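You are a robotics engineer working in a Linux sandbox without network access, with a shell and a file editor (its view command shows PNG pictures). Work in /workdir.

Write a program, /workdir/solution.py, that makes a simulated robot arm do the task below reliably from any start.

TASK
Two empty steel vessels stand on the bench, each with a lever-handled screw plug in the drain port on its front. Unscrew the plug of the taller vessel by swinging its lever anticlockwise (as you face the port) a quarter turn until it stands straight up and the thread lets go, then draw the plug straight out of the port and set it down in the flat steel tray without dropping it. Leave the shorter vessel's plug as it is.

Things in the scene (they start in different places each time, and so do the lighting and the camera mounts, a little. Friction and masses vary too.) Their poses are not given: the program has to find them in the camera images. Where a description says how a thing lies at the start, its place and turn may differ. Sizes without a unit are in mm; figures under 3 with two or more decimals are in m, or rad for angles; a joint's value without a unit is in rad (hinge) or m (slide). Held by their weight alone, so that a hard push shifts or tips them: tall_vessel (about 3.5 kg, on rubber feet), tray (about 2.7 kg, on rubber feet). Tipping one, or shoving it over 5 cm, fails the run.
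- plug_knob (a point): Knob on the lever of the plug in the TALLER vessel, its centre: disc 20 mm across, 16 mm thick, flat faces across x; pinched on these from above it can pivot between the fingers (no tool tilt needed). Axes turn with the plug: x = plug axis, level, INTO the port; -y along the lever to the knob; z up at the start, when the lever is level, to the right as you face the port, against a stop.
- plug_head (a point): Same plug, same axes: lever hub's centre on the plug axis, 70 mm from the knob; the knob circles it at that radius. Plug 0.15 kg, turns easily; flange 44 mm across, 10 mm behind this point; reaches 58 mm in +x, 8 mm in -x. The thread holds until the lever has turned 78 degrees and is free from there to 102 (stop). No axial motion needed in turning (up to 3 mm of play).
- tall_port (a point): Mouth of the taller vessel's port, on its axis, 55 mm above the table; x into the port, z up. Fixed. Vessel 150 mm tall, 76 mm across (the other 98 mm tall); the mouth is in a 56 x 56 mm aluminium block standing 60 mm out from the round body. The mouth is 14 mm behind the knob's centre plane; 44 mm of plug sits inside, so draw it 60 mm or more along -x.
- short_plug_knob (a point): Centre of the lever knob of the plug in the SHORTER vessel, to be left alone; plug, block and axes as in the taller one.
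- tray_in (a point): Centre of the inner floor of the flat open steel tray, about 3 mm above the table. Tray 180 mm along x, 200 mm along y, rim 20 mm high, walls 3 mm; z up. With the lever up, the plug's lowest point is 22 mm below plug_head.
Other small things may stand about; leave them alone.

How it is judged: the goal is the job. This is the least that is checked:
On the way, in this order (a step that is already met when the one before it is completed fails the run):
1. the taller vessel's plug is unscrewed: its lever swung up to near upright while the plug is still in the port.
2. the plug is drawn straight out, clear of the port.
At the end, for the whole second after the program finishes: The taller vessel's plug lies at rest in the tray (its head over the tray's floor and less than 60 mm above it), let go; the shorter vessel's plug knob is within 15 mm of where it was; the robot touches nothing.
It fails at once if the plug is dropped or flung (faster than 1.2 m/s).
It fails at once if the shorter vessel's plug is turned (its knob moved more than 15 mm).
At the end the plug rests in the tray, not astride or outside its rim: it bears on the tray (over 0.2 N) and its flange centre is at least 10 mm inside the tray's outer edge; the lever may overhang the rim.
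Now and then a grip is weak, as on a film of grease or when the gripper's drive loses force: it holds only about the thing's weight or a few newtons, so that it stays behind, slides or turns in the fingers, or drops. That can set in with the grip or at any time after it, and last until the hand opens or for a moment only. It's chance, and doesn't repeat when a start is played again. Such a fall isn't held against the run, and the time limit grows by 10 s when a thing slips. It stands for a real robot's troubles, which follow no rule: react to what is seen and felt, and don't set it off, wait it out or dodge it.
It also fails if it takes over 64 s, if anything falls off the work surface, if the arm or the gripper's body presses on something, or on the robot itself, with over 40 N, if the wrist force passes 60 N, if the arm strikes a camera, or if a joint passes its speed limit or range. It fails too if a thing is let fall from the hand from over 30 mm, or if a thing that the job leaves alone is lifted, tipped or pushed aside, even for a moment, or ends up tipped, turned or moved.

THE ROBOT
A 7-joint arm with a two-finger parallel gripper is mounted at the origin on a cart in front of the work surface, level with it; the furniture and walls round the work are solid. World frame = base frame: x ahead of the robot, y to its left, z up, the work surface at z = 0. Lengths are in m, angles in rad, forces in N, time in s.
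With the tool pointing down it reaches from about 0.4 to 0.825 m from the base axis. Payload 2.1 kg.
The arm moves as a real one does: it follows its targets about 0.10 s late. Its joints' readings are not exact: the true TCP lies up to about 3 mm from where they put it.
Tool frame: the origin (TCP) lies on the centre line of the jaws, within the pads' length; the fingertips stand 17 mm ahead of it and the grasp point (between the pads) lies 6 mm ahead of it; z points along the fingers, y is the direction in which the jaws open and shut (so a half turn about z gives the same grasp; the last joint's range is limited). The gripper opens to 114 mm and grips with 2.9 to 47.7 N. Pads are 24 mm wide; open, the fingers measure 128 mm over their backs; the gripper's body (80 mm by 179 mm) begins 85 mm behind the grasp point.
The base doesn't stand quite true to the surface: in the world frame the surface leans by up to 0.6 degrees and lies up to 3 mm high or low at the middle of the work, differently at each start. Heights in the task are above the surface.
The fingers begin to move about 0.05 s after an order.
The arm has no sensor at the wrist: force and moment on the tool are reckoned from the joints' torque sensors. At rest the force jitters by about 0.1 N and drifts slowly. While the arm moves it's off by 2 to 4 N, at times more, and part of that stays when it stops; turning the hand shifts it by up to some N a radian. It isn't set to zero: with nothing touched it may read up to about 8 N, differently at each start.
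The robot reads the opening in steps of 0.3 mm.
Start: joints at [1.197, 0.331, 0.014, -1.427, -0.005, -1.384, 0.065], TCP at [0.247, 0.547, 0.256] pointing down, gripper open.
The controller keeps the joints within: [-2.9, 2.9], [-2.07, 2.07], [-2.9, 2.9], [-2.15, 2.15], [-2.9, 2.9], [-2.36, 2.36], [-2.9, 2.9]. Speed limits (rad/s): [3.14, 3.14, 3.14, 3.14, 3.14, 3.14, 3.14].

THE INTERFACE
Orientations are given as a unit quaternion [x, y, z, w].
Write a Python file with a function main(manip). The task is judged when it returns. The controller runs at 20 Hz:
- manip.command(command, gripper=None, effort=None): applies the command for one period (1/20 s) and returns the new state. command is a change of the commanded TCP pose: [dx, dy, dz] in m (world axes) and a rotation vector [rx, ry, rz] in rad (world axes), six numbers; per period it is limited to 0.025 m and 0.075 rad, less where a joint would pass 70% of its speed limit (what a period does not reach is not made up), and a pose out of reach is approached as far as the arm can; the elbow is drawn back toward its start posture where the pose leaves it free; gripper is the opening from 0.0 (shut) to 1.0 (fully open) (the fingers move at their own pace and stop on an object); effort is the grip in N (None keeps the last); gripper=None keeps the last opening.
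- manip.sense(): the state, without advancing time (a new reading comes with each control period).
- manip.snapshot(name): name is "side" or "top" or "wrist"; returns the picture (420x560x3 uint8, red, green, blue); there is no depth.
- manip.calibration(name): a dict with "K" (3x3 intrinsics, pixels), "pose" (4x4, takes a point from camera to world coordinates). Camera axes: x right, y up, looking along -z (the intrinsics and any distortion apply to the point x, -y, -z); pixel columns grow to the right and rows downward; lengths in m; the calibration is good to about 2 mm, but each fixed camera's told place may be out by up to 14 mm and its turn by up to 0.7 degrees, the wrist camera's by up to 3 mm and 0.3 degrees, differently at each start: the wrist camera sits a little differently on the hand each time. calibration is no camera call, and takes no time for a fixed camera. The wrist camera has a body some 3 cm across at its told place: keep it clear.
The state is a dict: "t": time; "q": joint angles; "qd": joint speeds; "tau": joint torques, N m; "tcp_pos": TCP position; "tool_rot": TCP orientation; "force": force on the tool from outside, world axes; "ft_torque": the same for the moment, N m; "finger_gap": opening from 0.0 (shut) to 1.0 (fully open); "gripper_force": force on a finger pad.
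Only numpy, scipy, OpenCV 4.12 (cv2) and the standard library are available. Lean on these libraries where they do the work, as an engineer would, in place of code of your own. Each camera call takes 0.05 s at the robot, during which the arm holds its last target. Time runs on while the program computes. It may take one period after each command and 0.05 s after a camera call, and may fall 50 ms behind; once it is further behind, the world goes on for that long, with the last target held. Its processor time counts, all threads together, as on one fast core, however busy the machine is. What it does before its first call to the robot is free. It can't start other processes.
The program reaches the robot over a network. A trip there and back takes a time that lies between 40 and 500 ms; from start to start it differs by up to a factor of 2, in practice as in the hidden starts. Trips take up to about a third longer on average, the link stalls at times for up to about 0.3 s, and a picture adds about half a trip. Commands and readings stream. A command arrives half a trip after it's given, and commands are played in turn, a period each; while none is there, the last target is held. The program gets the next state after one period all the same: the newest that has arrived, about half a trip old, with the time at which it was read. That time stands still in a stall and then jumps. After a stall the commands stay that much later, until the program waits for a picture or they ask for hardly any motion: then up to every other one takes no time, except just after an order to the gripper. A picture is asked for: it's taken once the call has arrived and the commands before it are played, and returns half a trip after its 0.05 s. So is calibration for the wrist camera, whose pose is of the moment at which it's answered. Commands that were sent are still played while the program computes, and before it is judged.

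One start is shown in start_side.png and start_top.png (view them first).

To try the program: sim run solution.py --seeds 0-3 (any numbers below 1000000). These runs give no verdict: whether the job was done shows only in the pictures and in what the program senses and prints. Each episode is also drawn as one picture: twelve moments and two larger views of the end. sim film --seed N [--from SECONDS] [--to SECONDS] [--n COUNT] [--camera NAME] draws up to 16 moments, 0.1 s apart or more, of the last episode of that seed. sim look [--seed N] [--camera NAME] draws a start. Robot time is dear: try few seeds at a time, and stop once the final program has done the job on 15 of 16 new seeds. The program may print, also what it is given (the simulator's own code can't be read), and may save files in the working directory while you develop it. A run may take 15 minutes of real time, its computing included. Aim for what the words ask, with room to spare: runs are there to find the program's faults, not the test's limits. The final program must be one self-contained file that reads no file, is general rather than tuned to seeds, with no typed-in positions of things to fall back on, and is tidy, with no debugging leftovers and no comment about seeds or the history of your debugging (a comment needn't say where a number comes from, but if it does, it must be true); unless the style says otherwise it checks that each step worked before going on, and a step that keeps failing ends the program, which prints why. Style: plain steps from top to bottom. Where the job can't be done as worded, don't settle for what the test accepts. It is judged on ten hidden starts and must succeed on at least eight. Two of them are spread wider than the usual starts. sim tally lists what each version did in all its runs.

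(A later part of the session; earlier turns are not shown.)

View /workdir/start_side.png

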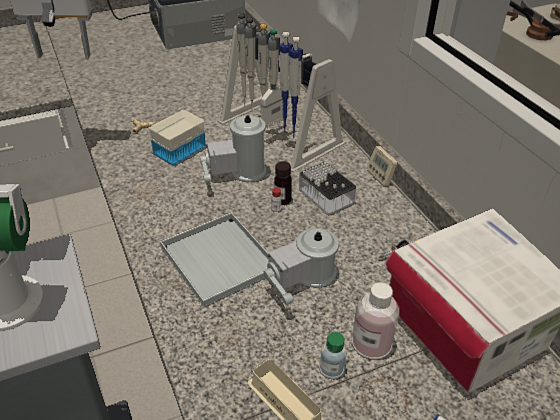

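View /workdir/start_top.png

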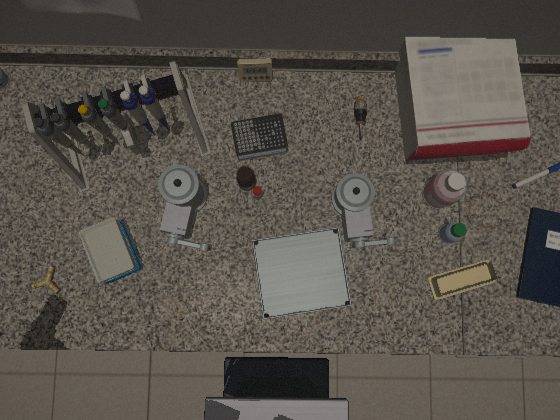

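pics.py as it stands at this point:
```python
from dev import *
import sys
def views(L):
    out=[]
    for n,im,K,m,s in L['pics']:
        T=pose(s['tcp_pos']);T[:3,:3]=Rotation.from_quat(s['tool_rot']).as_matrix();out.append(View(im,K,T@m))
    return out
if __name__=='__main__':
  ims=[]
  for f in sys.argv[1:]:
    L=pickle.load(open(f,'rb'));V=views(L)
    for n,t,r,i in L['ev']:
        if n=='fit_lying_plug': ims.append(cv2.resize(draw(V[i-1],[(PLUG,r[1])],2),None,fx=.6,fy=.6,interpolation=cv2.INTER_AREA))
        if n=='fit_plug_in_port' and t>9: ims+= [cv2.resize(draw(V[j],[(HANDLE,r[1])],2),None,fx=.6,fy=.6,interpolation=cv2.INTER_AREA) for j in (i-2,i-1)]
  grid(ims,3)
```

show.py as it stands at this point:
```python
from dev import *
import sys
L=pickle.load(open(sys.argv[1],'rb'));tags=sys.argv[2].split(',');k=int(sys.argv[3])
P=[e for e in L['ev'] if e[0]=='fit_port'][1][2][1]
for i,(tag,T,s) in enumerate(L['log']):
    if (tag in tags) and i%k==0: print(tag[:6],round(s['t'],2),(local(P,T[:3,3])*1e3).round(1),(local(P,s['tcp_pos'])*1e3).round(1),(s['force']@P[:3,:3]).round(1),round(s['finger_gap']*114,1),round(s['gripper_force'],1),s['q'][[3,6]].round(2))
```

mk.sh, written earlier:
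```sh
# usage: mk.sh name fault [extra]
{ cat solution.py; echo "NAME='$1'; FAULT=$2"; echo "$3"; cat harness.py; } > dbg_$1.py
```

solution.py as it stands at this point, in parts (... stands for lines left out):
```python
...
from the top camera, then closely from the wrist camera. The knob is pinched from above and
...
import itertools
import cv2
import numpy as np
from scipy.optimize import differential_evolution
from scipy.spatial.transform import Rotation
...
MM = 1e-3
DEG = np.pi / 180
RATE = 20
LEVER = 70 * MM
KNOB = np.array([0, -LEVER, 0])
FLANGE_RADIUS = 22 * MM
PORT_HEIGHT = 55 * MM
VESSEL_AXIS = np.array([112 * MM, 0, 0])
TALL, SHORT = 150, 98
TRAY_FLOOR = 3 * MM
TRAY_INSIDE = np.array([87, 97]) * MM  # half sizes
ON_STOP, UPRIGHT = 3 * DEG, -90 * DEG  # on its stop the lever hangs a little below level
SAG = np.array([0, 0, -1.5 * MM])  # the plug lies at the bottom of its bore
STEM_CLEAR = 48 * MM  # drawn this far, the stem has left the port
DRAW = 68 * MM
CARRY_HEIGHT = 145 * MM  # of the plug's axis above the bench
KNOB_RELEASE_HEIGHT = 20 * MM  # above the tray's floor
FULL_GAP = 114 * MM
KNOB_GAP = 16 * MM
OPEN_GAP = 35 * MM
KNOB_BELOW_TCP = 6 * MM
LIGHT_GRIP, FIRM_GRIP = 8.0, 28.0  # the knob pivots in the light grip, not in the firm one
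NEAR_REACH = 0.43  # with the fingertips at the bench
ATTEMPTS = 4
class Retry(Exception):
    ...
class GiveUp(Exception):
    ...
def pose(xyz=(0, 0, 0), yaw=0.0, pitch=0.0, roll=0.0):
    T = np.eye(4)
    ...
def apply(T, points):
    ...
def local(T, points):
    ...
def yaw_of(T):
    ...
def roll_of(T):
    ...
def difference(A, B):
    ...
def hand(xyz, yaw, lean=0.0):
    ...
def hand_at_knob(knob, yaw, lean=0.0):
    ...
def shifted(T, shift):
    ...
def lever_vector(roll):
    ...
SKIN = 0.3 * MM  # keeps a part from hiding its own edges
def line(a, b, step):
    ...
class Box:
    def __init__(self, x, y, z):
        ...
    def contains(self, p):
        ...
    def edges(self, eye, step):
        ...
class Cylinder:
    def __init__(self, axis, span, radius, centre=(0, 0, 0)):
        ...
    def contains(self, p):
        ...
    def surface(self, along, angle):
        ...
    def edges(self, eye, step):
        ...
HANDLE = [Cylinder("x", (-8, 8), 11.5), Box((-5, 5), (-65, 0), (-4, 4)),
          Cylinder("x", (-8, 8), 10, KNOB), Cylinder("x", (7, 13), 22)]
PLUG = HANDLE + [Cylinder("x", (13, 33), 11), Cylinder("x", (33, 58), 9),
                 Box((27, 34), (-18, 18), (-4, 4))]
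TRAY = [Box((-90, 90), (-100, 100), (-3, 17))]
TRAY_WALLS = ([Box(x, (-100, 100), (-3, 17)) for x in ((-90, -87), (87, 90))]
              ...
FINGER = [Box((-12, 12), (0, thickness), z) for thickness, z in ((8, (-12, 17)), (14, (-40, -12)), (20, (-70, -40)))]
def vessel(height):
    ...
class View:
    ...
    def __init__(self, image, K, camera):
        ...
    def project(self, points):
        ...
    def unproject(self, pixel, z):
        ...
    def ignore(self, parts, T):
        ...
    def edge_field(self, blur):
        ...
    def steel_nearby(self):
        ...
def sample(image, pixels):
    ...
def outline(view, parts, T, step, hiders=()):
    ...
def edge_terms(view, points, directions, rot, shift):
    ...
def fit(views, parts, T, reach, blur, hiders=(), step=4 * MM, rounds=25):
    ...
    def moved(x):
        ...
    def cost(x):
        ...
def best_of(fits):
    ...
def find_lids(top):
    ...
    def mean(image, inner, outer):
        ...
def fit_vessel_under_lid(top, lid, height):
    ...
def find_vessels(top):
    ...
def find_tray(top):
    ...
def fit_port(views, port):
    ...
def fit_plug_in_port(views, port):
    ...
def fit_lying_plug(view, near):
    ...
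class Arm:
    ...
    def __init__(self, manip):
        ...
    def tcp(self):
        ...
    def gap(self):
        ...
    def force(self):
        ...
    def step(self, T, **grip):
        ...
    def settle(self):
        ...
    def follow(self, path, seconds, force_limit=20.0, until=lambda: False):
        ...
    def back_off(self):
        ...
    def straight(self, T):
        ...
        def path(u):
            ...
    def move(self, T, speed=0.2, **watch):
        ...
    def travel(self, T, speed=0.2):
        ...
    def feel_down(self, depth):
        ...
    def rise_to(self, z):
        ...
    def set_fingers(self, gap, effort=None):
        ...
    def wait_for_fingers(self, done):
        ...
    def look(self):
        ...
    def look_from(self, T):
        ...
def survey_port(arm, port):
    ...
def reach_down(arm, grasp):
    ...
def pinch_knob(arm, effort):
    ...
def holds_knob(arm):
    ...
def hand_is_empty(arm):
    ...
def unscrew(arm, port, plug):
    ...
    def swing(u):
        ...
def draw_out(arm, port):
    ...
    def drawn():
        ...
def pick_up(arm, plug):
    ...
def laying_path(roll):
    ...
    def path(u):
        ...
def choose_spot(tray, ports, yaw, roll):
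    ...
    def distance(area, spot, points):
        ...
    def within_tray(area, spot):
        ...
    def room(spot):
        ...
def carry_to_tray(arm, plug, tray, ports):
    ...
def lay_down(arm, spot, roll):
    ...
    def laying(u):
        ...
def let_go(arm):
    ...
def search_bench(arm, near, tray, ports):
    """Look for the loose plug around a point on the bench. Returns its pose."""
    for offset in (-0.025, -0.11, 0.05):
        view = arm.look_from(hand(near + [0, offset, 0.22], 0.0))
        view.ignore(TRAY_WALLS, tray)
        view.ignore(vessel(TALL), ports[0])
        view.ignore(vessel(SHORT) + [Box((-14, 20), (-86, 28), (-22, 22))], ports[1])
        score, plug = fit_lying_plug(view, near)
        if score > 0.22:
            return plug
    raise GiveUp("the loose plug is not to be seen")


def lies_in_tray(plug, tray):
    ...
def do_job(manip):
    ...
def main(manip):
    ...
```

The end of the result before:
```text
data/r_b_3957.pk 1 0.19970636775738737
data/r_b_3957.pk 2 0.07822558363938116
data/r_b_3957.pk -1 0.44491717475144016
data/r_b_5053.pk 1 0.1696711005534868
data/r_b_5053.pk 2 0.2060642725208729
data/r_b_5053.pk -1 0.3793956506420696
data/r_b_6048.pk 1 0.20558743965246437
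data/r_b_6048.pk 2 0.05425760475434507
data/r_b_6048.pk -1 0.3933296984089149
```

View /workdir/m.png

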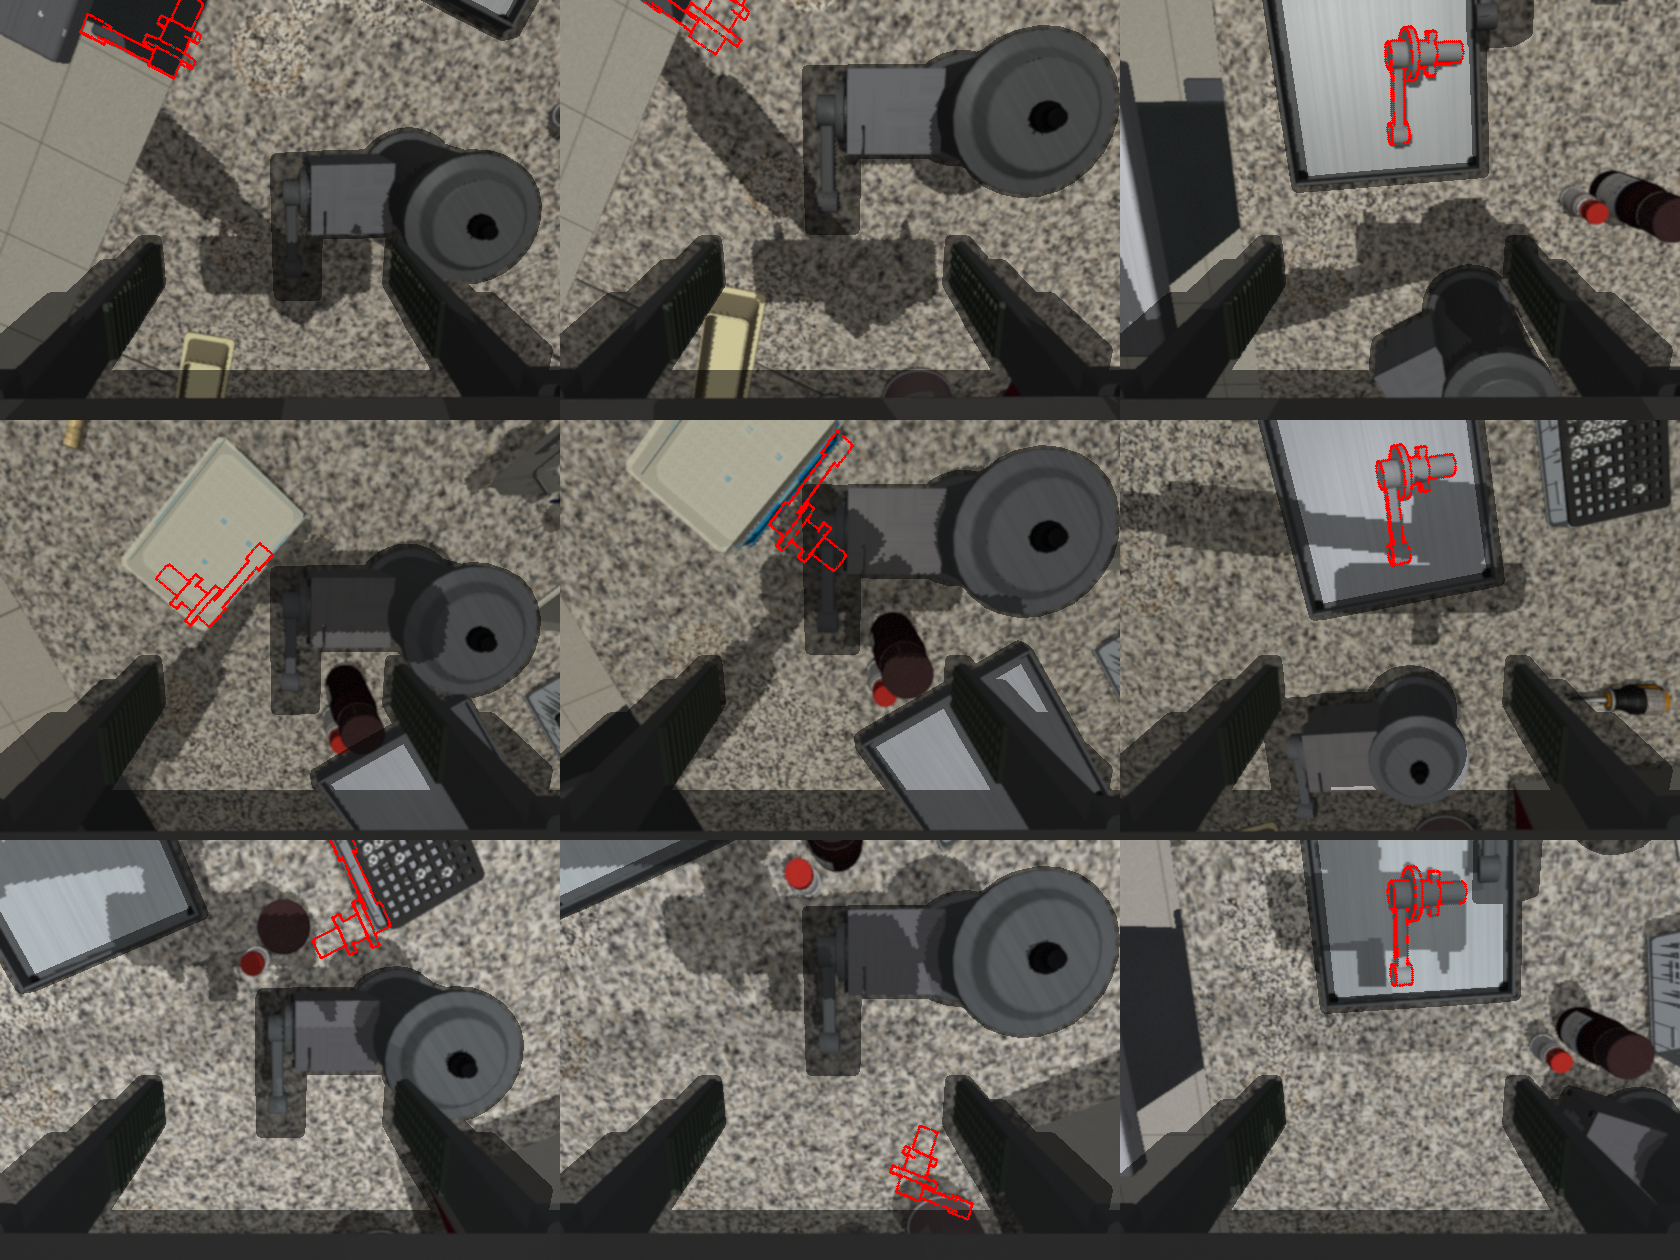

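```bash
cd /workdir; python3 - <<'E'
s=open('solution.py').read()
s=s.replace("        if score > 0.22:\n","        if score > (0.18 if lies_in_tray(plug, tray) else 0.27):  # only shadows compete in the tray\n")
open('solution.py','w').write(s)
E
bash mk.sh c "('unscrew',28)"; bash mk.sh d "('draw_out',22)"; bash mk.sh e "('draw_out',48)"
bash mk.sh f None "
_un=unscrew;_once=[1]
def unscrew(*a):
    global UPRIGHT
    if _once: UPRIGHT=-68*DEG;_once.pop()
    try: _un(*a)
    finally: UPRIGHT=-90*DEG"
sim run dbg_c.py --seeds 30; sim run dbg_d.py --seeds 38; sim run dbg_e.py --seeds 40; sim run dbg_f.py --seeds 43; python3 pics.py data/r_[cdef]_*
```

View /workdir/m.png

```text
seed 30: ran (41.28 s, 2.3 s of it while the program computed)
  peaks (forces smoothed over 0.04 s; joint_speed as a share of its limit): {'wrist_N': 17.49, 'joint_speed': 0.3}
  printed:
    port 0.61 [0.477 0.223 0.052] -12.6; port 0.61 [0.477 0.223 0.052] -12.6; plug 0.49 x -1.1 roll 2.4
    ;   6.2 reach_down dF 2.8;   9.1 pinch_knob dF 1.3; INJECT   6.2 unscrew dF 5.7; Trying again: the lever didn't follow the swing.
    port 0.54 [0.477 0.223 0.052] -12.6; port 0.58 [0.476 0.223 0.052] -12.5; plug 0.50 x -1.2 roll 3.1
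    ;  15.8 reach_down dF 3.3;  18.9 pinch_knob dF 1.6;  15.8 unscrew dF 6.2;  22.5 draw_out dF 8.5;  25.4 carry_to_tray dF 5.5; spot [ 0. 50. -0.] traycorr [-1. -3.  0.];  29.1 lay_down dF 19.8; 
    lying 0.41 [0.447 0.035 0.022] yaw -8 roll 9; intray True [ 5. 11. 21.]; intray True [ 5. 11. 21.]; Done: the plug lies in the tray.
    data/r_c_4769.pk
seed 30 drawn, picture: /workdir/pics/film_12_30.png
1 run
seed 38: ran (29.97 s, 4.22 s of it while the program computed)
  peaks (forces smoothed over 0.04 s; joint_speed as a share of its limit): {'wrist_N': 4.46, 'joint_speed': 0.4}
  printed:
    port 0.54 [0.526 0.203 0.055] 13.4; port 0.57 [0.526 0.203 0.056] 13.5; plug 0.42 x -1.0 roll 3.2
    ;   6.5 reach_down dF 3.0;   9.6 pinch_knob dF 1.1;   6.5 unscrew dF 6.0; INJECT  13.5 draw_out dF 5.7; Trying again: the plug slipped out of the fingers while being drawn.
    port 0.51 [0.527 0.202 0.055] 13.5; port 0.56 [0.526 0.203 0.056] 13.5; plug 0.05 x 3.0 roll -102.7
    ; 
    lying 0.20 [0.484 0.191 0.019] yaw -73 roll 14; intray False [-37. 192.  14.]; 
    lying 0.19 [0.485 0.196 0.021] yaw 110 roll -189; intray False [-36. 197.  17.]; 
    lying 0.19 [0.483 0.197 0.017] yaw 111 roll -187; intray False [-38. 199.  13.]; Stopped: the loose plug is not to be seen.
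    data/r_d_5263.pk
seed 38 drawn, picture: /workdir/pics/film_13_38.png
1 run
seed 40: ran (30.12 s, 3.64 s of it while the program computed)
  peaks (forces smoothed over 0.04 s; joint_speed as a share of its limit): {'wrist_N': 4.17, 'joint_speed': 0.35}
  printed:
    port 0.58 [ 0.552 -0.157  0.054] -19.5; port 0.59 [ 0.551 -0.156  0.055] -19.6; plug 0.40 x -1.6 roll 2.2
    ;   7.7 reach_down dF 3.7;  11.6 pinch_knob dF 2.2;   7.7 unscrew dF 7.6; INJECT  15.2 draw_out dF 5.3;  18.1 carry_to_tray dF 3.3; Trying again: the plug slipped out of the fingers while being carried.
    
    lying 0.17 [ 0.497 -0.141  0.015] yaw -19 roll 26; intray False [  66. -153.   12.]; 
    lying 0.13 [ 0.515 -0.138  0.018] yaw -123 roll -206; intray False [  84. -147.   15.]; 
    lying 0.17 [ 0.497 -0.142  0.016] yaw -20 roll 27; intray False [  67. -154.   13.]; Stopped: the loose plug is not to be seen.
    data/r_e_5520.pk
seed 40 drawn, picture: /workdir/pics/film_14_40.png
1 run
seed 43: ran (48.27 s, 2.81 s of it while the program computed)
  peaks (forces smoothed over 0.04 s; joint_speed as a share of its limit): {'wrist_N': 18.92, 'joint_speed': 0.35}
  printed:
    port 0.48 [0.429 0.171 0.058] -0.2; port 0.54 [0.429 0.171 0.059] -0.0; plug 0.40 x -0.6 roll 3.6
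    ;   6.5 reach_down dF 4.4;   9.8 pinch_knob dF 1.9;   6.5 unscrew dF 4.6;  13.4 draw_out dF 19.2; Trying again: the thread still holds.
    port 0.48 [0.423 0.171 0.059] -0.3; port 0.54 [0.423 0.17  0.059] -0.1; plug 0.41 x -0.7 roll 4.4
    ;  20.8 reach_down dF 4.7;  24.0 pinch_knob dF 2.1;  20.8 unscrew dF 5.0;  27.6 draw_out dF 4.5;  30.6 carry_to_tray dF 5.7; spot [-5. 50.  0.] traycorr [-1.  1.  0.];  34.4 lay_down dF 18.7; 
    lying 0.38 [ 0.494 -0.036  0.03 ] yaw -1 roll 11; intray True [ 1. 11. 24.]; intray True [ 1. 11. 24.]; Done: the plug lies in the tray.
    data/r_f_4293.pk
seed 43 drawn, picture: /workdir/pics/film_15_43.png
1 run
```

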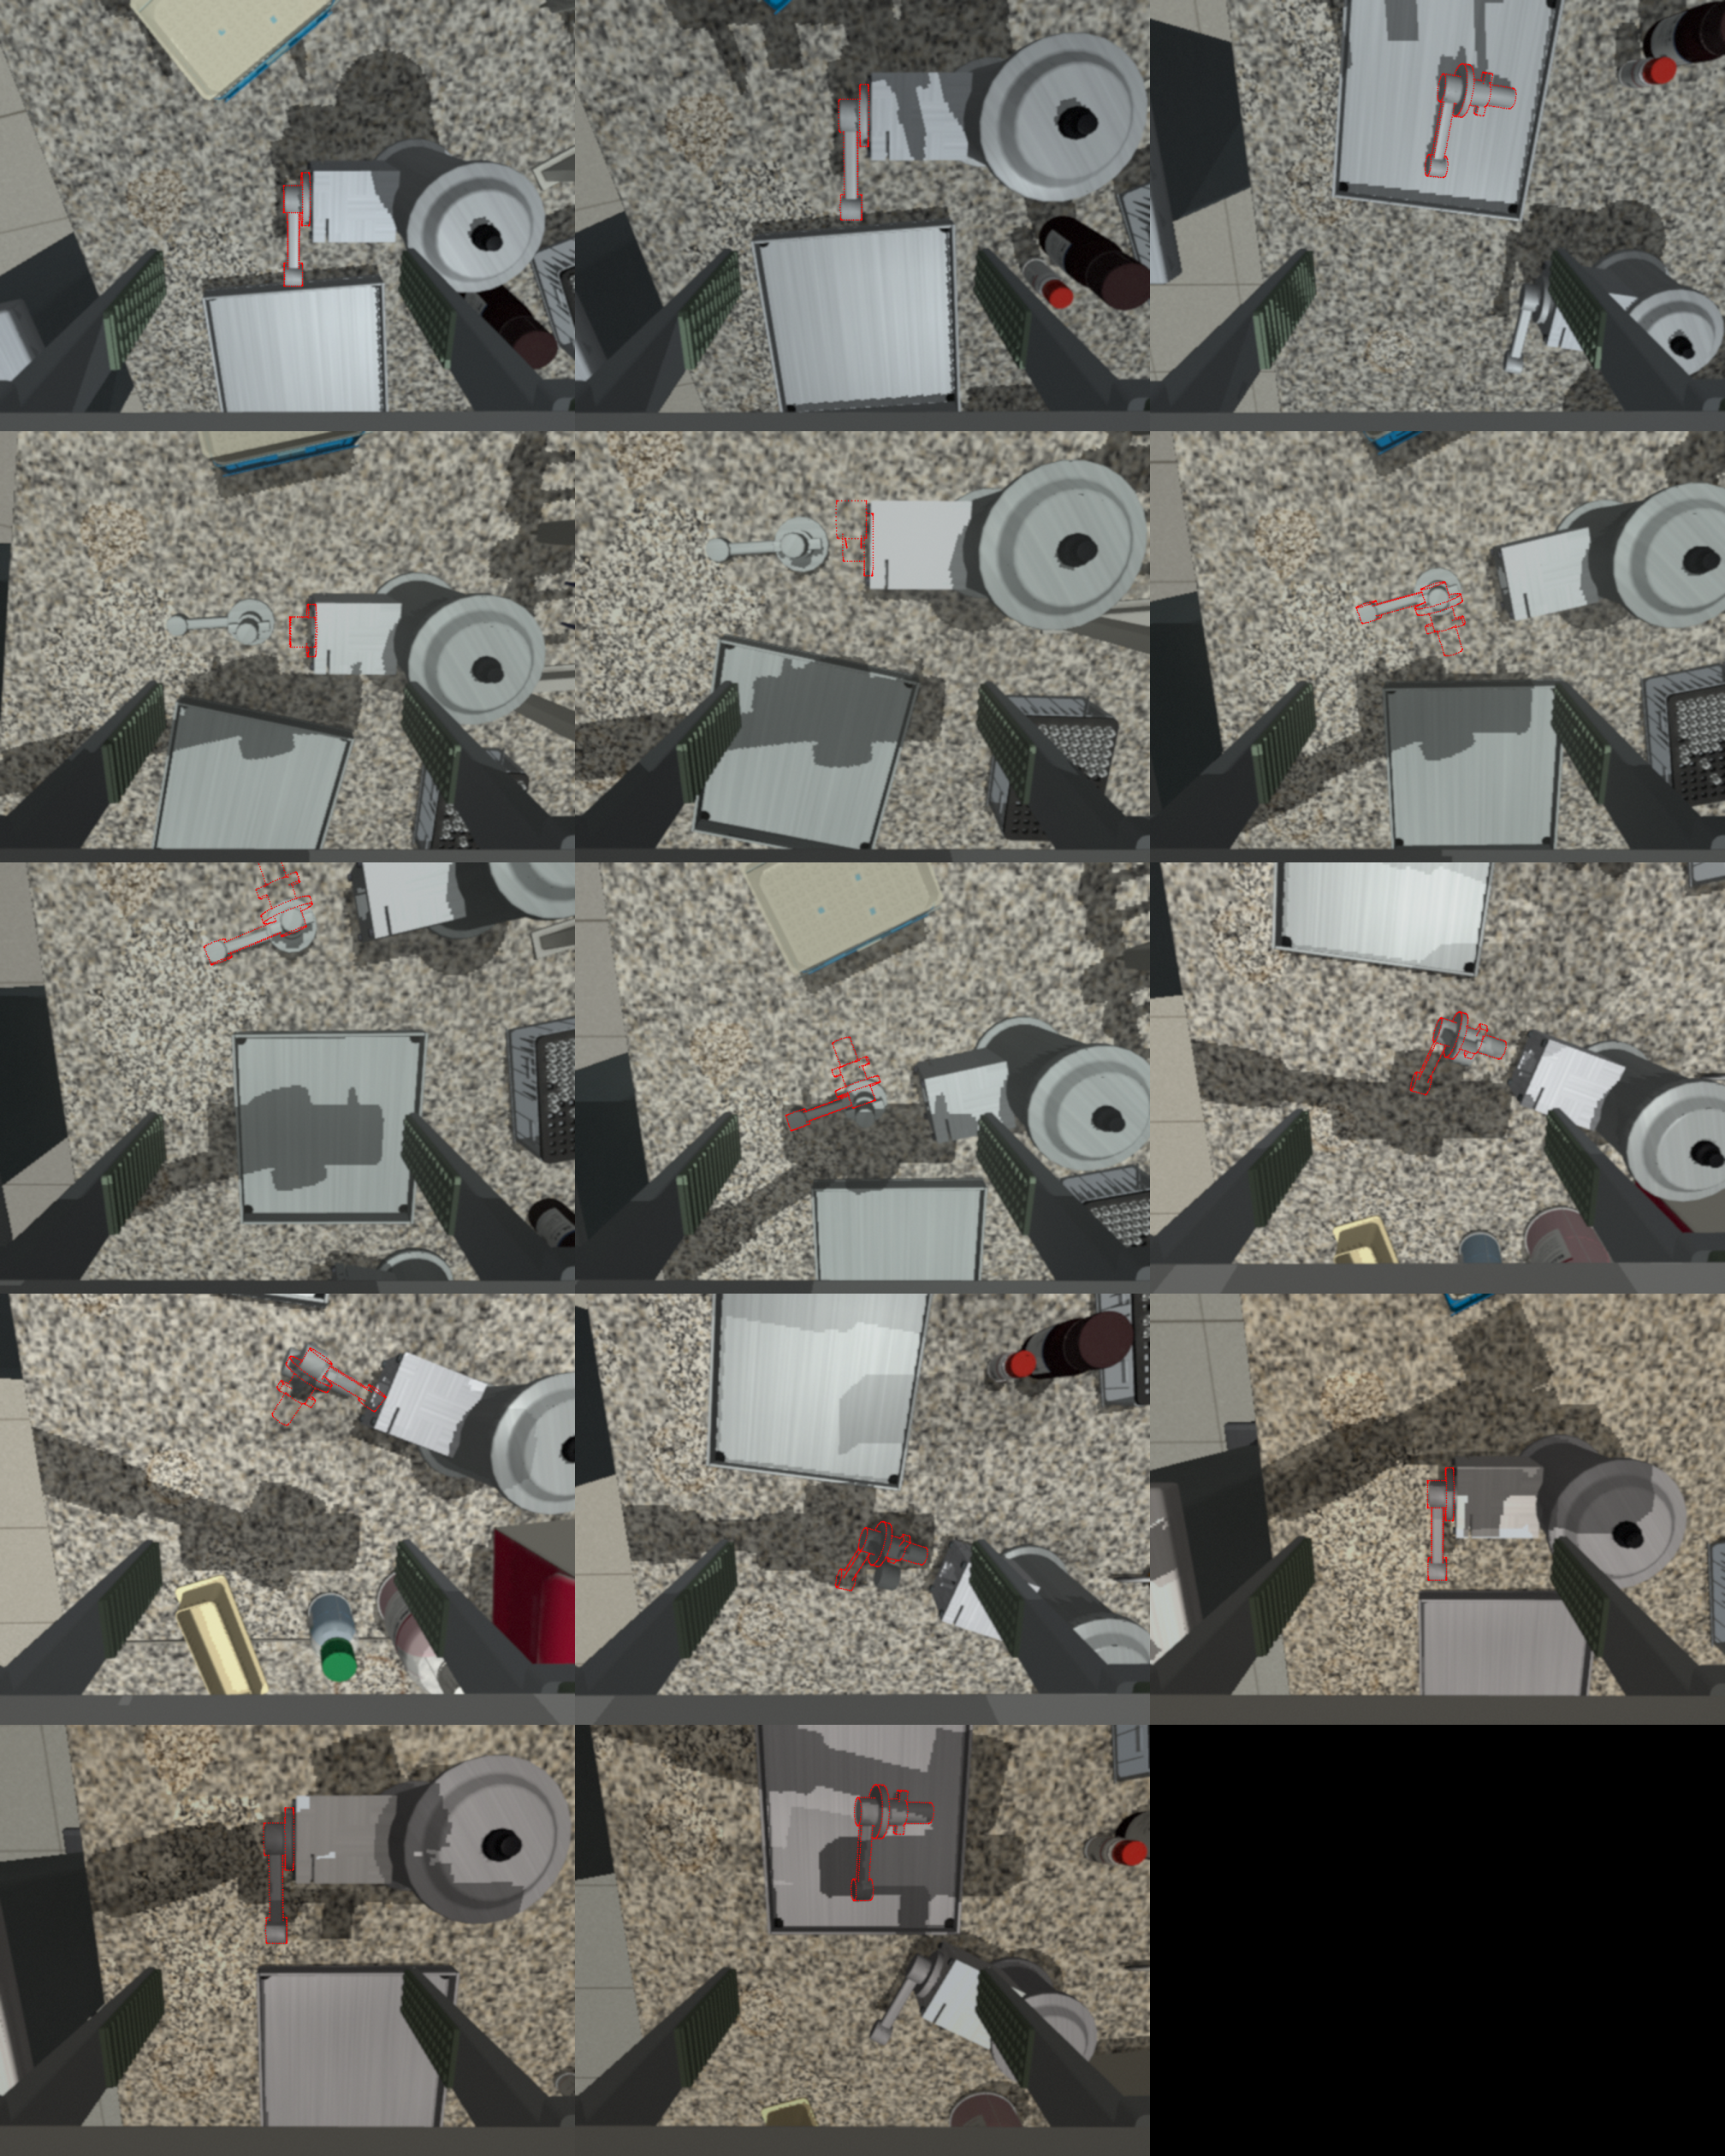

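```bash
cd /workdir; cat > t12.py <<'E'
from pics import *
L=pickle.load(open('data/r_e_5520.pk','rb'));V=views(L)[-3:]
T0=[e for e in L['ev'] if e[0]=='fit_lying_plug'][0][2][1]
r=[]
for roll in range(-180,180,20):
  for p in (-20,15):
    r.append(fit(V,PLUG,pose(T0[:3,3]+[0,0,.008],yaw_of(T0),p*DEG,roll*DEG),(10,10,8,12,20,15),1.2,rounds=30))
s,T=best_of(r);s,T=fit(V,PLUG,T,(3,3,3,8,8,8),.7,rounds=40);print(s,T[:3,3],Rotation.from_matrix(T[:3,:3]).as_euler('ZYX',degrees=True))
grid([draw(v,[(PLUG,T)],5,(620,620)) for v in V],3)
E
python3 t12.py;  python3 show.py data/r_f_4293.pk draw_out 2 | head -30
```

View /workdir/m.png

```text
0.29500336296425456 [ 0.4962 -0.1384  0.0246] [-19.9523   9.6665 -91.2468]
draw_o 13.51 [ -0.6 -26.5  69.4] [ -0.6 -26.6  69.5] [ 0.7  0.4 -1.4] 16.1 8.0 [-1.96 -1.24]
draw_o 13.61 [ -0.9 -26.5  69.4] [ -0.5 -26.6  69.5] [ 0.8  0.6 -1.2] 15.8 28.0 [-1.96 -1.24]
draw_o 13.71 [ -1.8 -26.5  69.4] [ -0.5 -26.6  69.6] [ 1.4  0.6 -1.4] 15.8 28.0 [-1.96 -1.24]
draw_o 13.82 [ -3.1 -26.5  69.4] [ -0.5 -26.5  69.8] [ 1.2  0.8 -1.8] 15.8 28.0 [-1.96 -1.24]
draw_o 13.91 [ -4.9 -26.5  69.4] [ -0.4 -26.5  70.3] [ 1.   0.7 -3.6] 15.8 28.0 [-1.96 -1.24]
draw_o 13.99 [ -7.1 -26.5  69.4] [ -0.9 -26.7  70.6] [ 2.3  1.3 -3.4] 15.8 28.0 [-1.96 -1.23]
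draw_o 14.07 [ -9.7 -26.5  69.4] [ -2.1 -27.1  70.6] [ 1.2  1.9 -3.2] 15.8 28.0 [-1.97 -1.23]
draw_o 14.22 [-12.6 -26.5  69.4] [ -4.6 -26.8  70.3] [ 0.9  1.7 -3.5] 15.8 28.0 [-1.97 -1.23]
draw_o 14.29 [-15.8 -26.5  69.4] [ -5.1 -27.1  70.2] [ 2.   2.4 -4. ] 15.8 28.0 [-1.98 -1.23]
draw_o 14.41 [-19.3 -26.5  69.4] [ -5.8 -27.   70.3] [  9.1   2.4 -11.1] 15.8 28.0 [-1.98 -1.22]
draw_o 14.5 [-16.  -26.6  69.7] [ -6.4 -26.9  70.2] [ 13.7   3.4 -14.4] 15.8 28.0 [-1.99 -1.22]
draw_o 14.6 [ -5.8 -27.   70.3] [ -9.4 -27.1  70.1] [ 14.8   3.  -11.9] 15.8 28.0 [-2.   -1.21]
draw_o 14.71 [ -5.8 -27.   70.3] [-12.3 -27.4  70.1] [ 9.7  2.9 -8.5] 15.8 28.0 [-2.   -1.21]
draw_o 14.79 [ -5.8 -27.   70.3] [-11.3 -27.7  70.1] [ 2.5  2.1 -2.9] 15.8 28.0 [-2.   -1.22]
draw_o 14.91 [ -5.8 -27.   70.3] [-10.6 -27.1  69.9] [ 0.4  0.6 -2.8] 15.8 28.0 [-1.99 -1.22]
draw_o 15.02 [ -5.8 -27.   70.3] [ -9.2 -27.1  69.9] [-0.9  0.9 -2.4] 15.8 28.0 [-1.99 -1.22]
draw_o 15.11 [ -5.8 -27.   70.3] [ -8.2 -27.1  70. ] [-1.2  1.  -2.3] 15.8 28.0 [-1.99 -1.22]
draw_o 15.22 [ -5.8 -27.   70.3] [ -7.4 -27.3  70.1] [-1.5  1.4 -2. ] 15.8 28.0 [-1.99 -1.22]
draw_o 15.31 [ -5.8 -27.   70.3] [ -7.1 -27.3  70.1] [-1.9  1.1 -2.1] 15.8 28.0 [-1.99 -1.23]
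draw_o 15.38 [ -5.8 -27.   70.3] [ -7.1 -27.2  70. ] [-2.1  1.  -1.5] 15.8 28.0 [-1.99 -1.23]
draw_o 15.52 [ -5.8 -27.   70.3] [ -7.1 -27.   69.9] [-2.5  0.  -0.9] 15.8 28.0 [-1.99 -1.22]
draw_o 15.62 [ -5.6 -27.   70.2] [ -7.1 -27.   69.9] [-3.1  0.3 -1.1] 15.8 28.0 [-1.99 -1.22]
draw_o 15.7 [ -4.2 -26.8  70. ] [ -7.1 -27.   69.9] [-3.4  0.2 -1.2] 15.8 28.0 [-1.99 -1.22]
draw_o 15.8 [ -2.3 -26.6  69.7] [ -6.9 -27.   69.9] [-4.9  0.3 -1.3] 15.8 28.0 [-1.99 -1.22]
draw_o 15.89 [ -0.9 -26.5  69.4] [ -6.5 -26.9  69.6] [-7.2 -0.3  0.9] 15.8 28.0 [-1.98 -1.23]
draw_o 15.98 [ -0.6 -26.5  69.4] [ -6.  -26.9  69.3] [-8.8 -0.4  1.7] 15.8 28.0 [-1.97 -1.23]
draw_o 16.07 [ -0.6 -26.5  69.4] [ -5.7 -26.9  69.3] [-10.1  -0.7   5.1] 15.8 28.0 [-1.97 -1.23]
draw_o 16.22 [ -0.6 -26.5  69.4] [ -5.5 -26.9  69.4] [-11.1  -0.3   6.2] 15.8 28.0 [-1.96 -1.24]
draw_o 16.31 [ -0.6 -26.5  69.4] [ -5.5 -26.9  69.4] [-11.   -0.7   6.4] 15.8 28.0 [-1.96 -1.24]
draw_o 16.37 [ -0.6 -26.5  69.4] [ -5.5 -26.9  69.4] [-11.2  -0.9   6.4] 15.8 28.0 [-1.96 -1.24]
```

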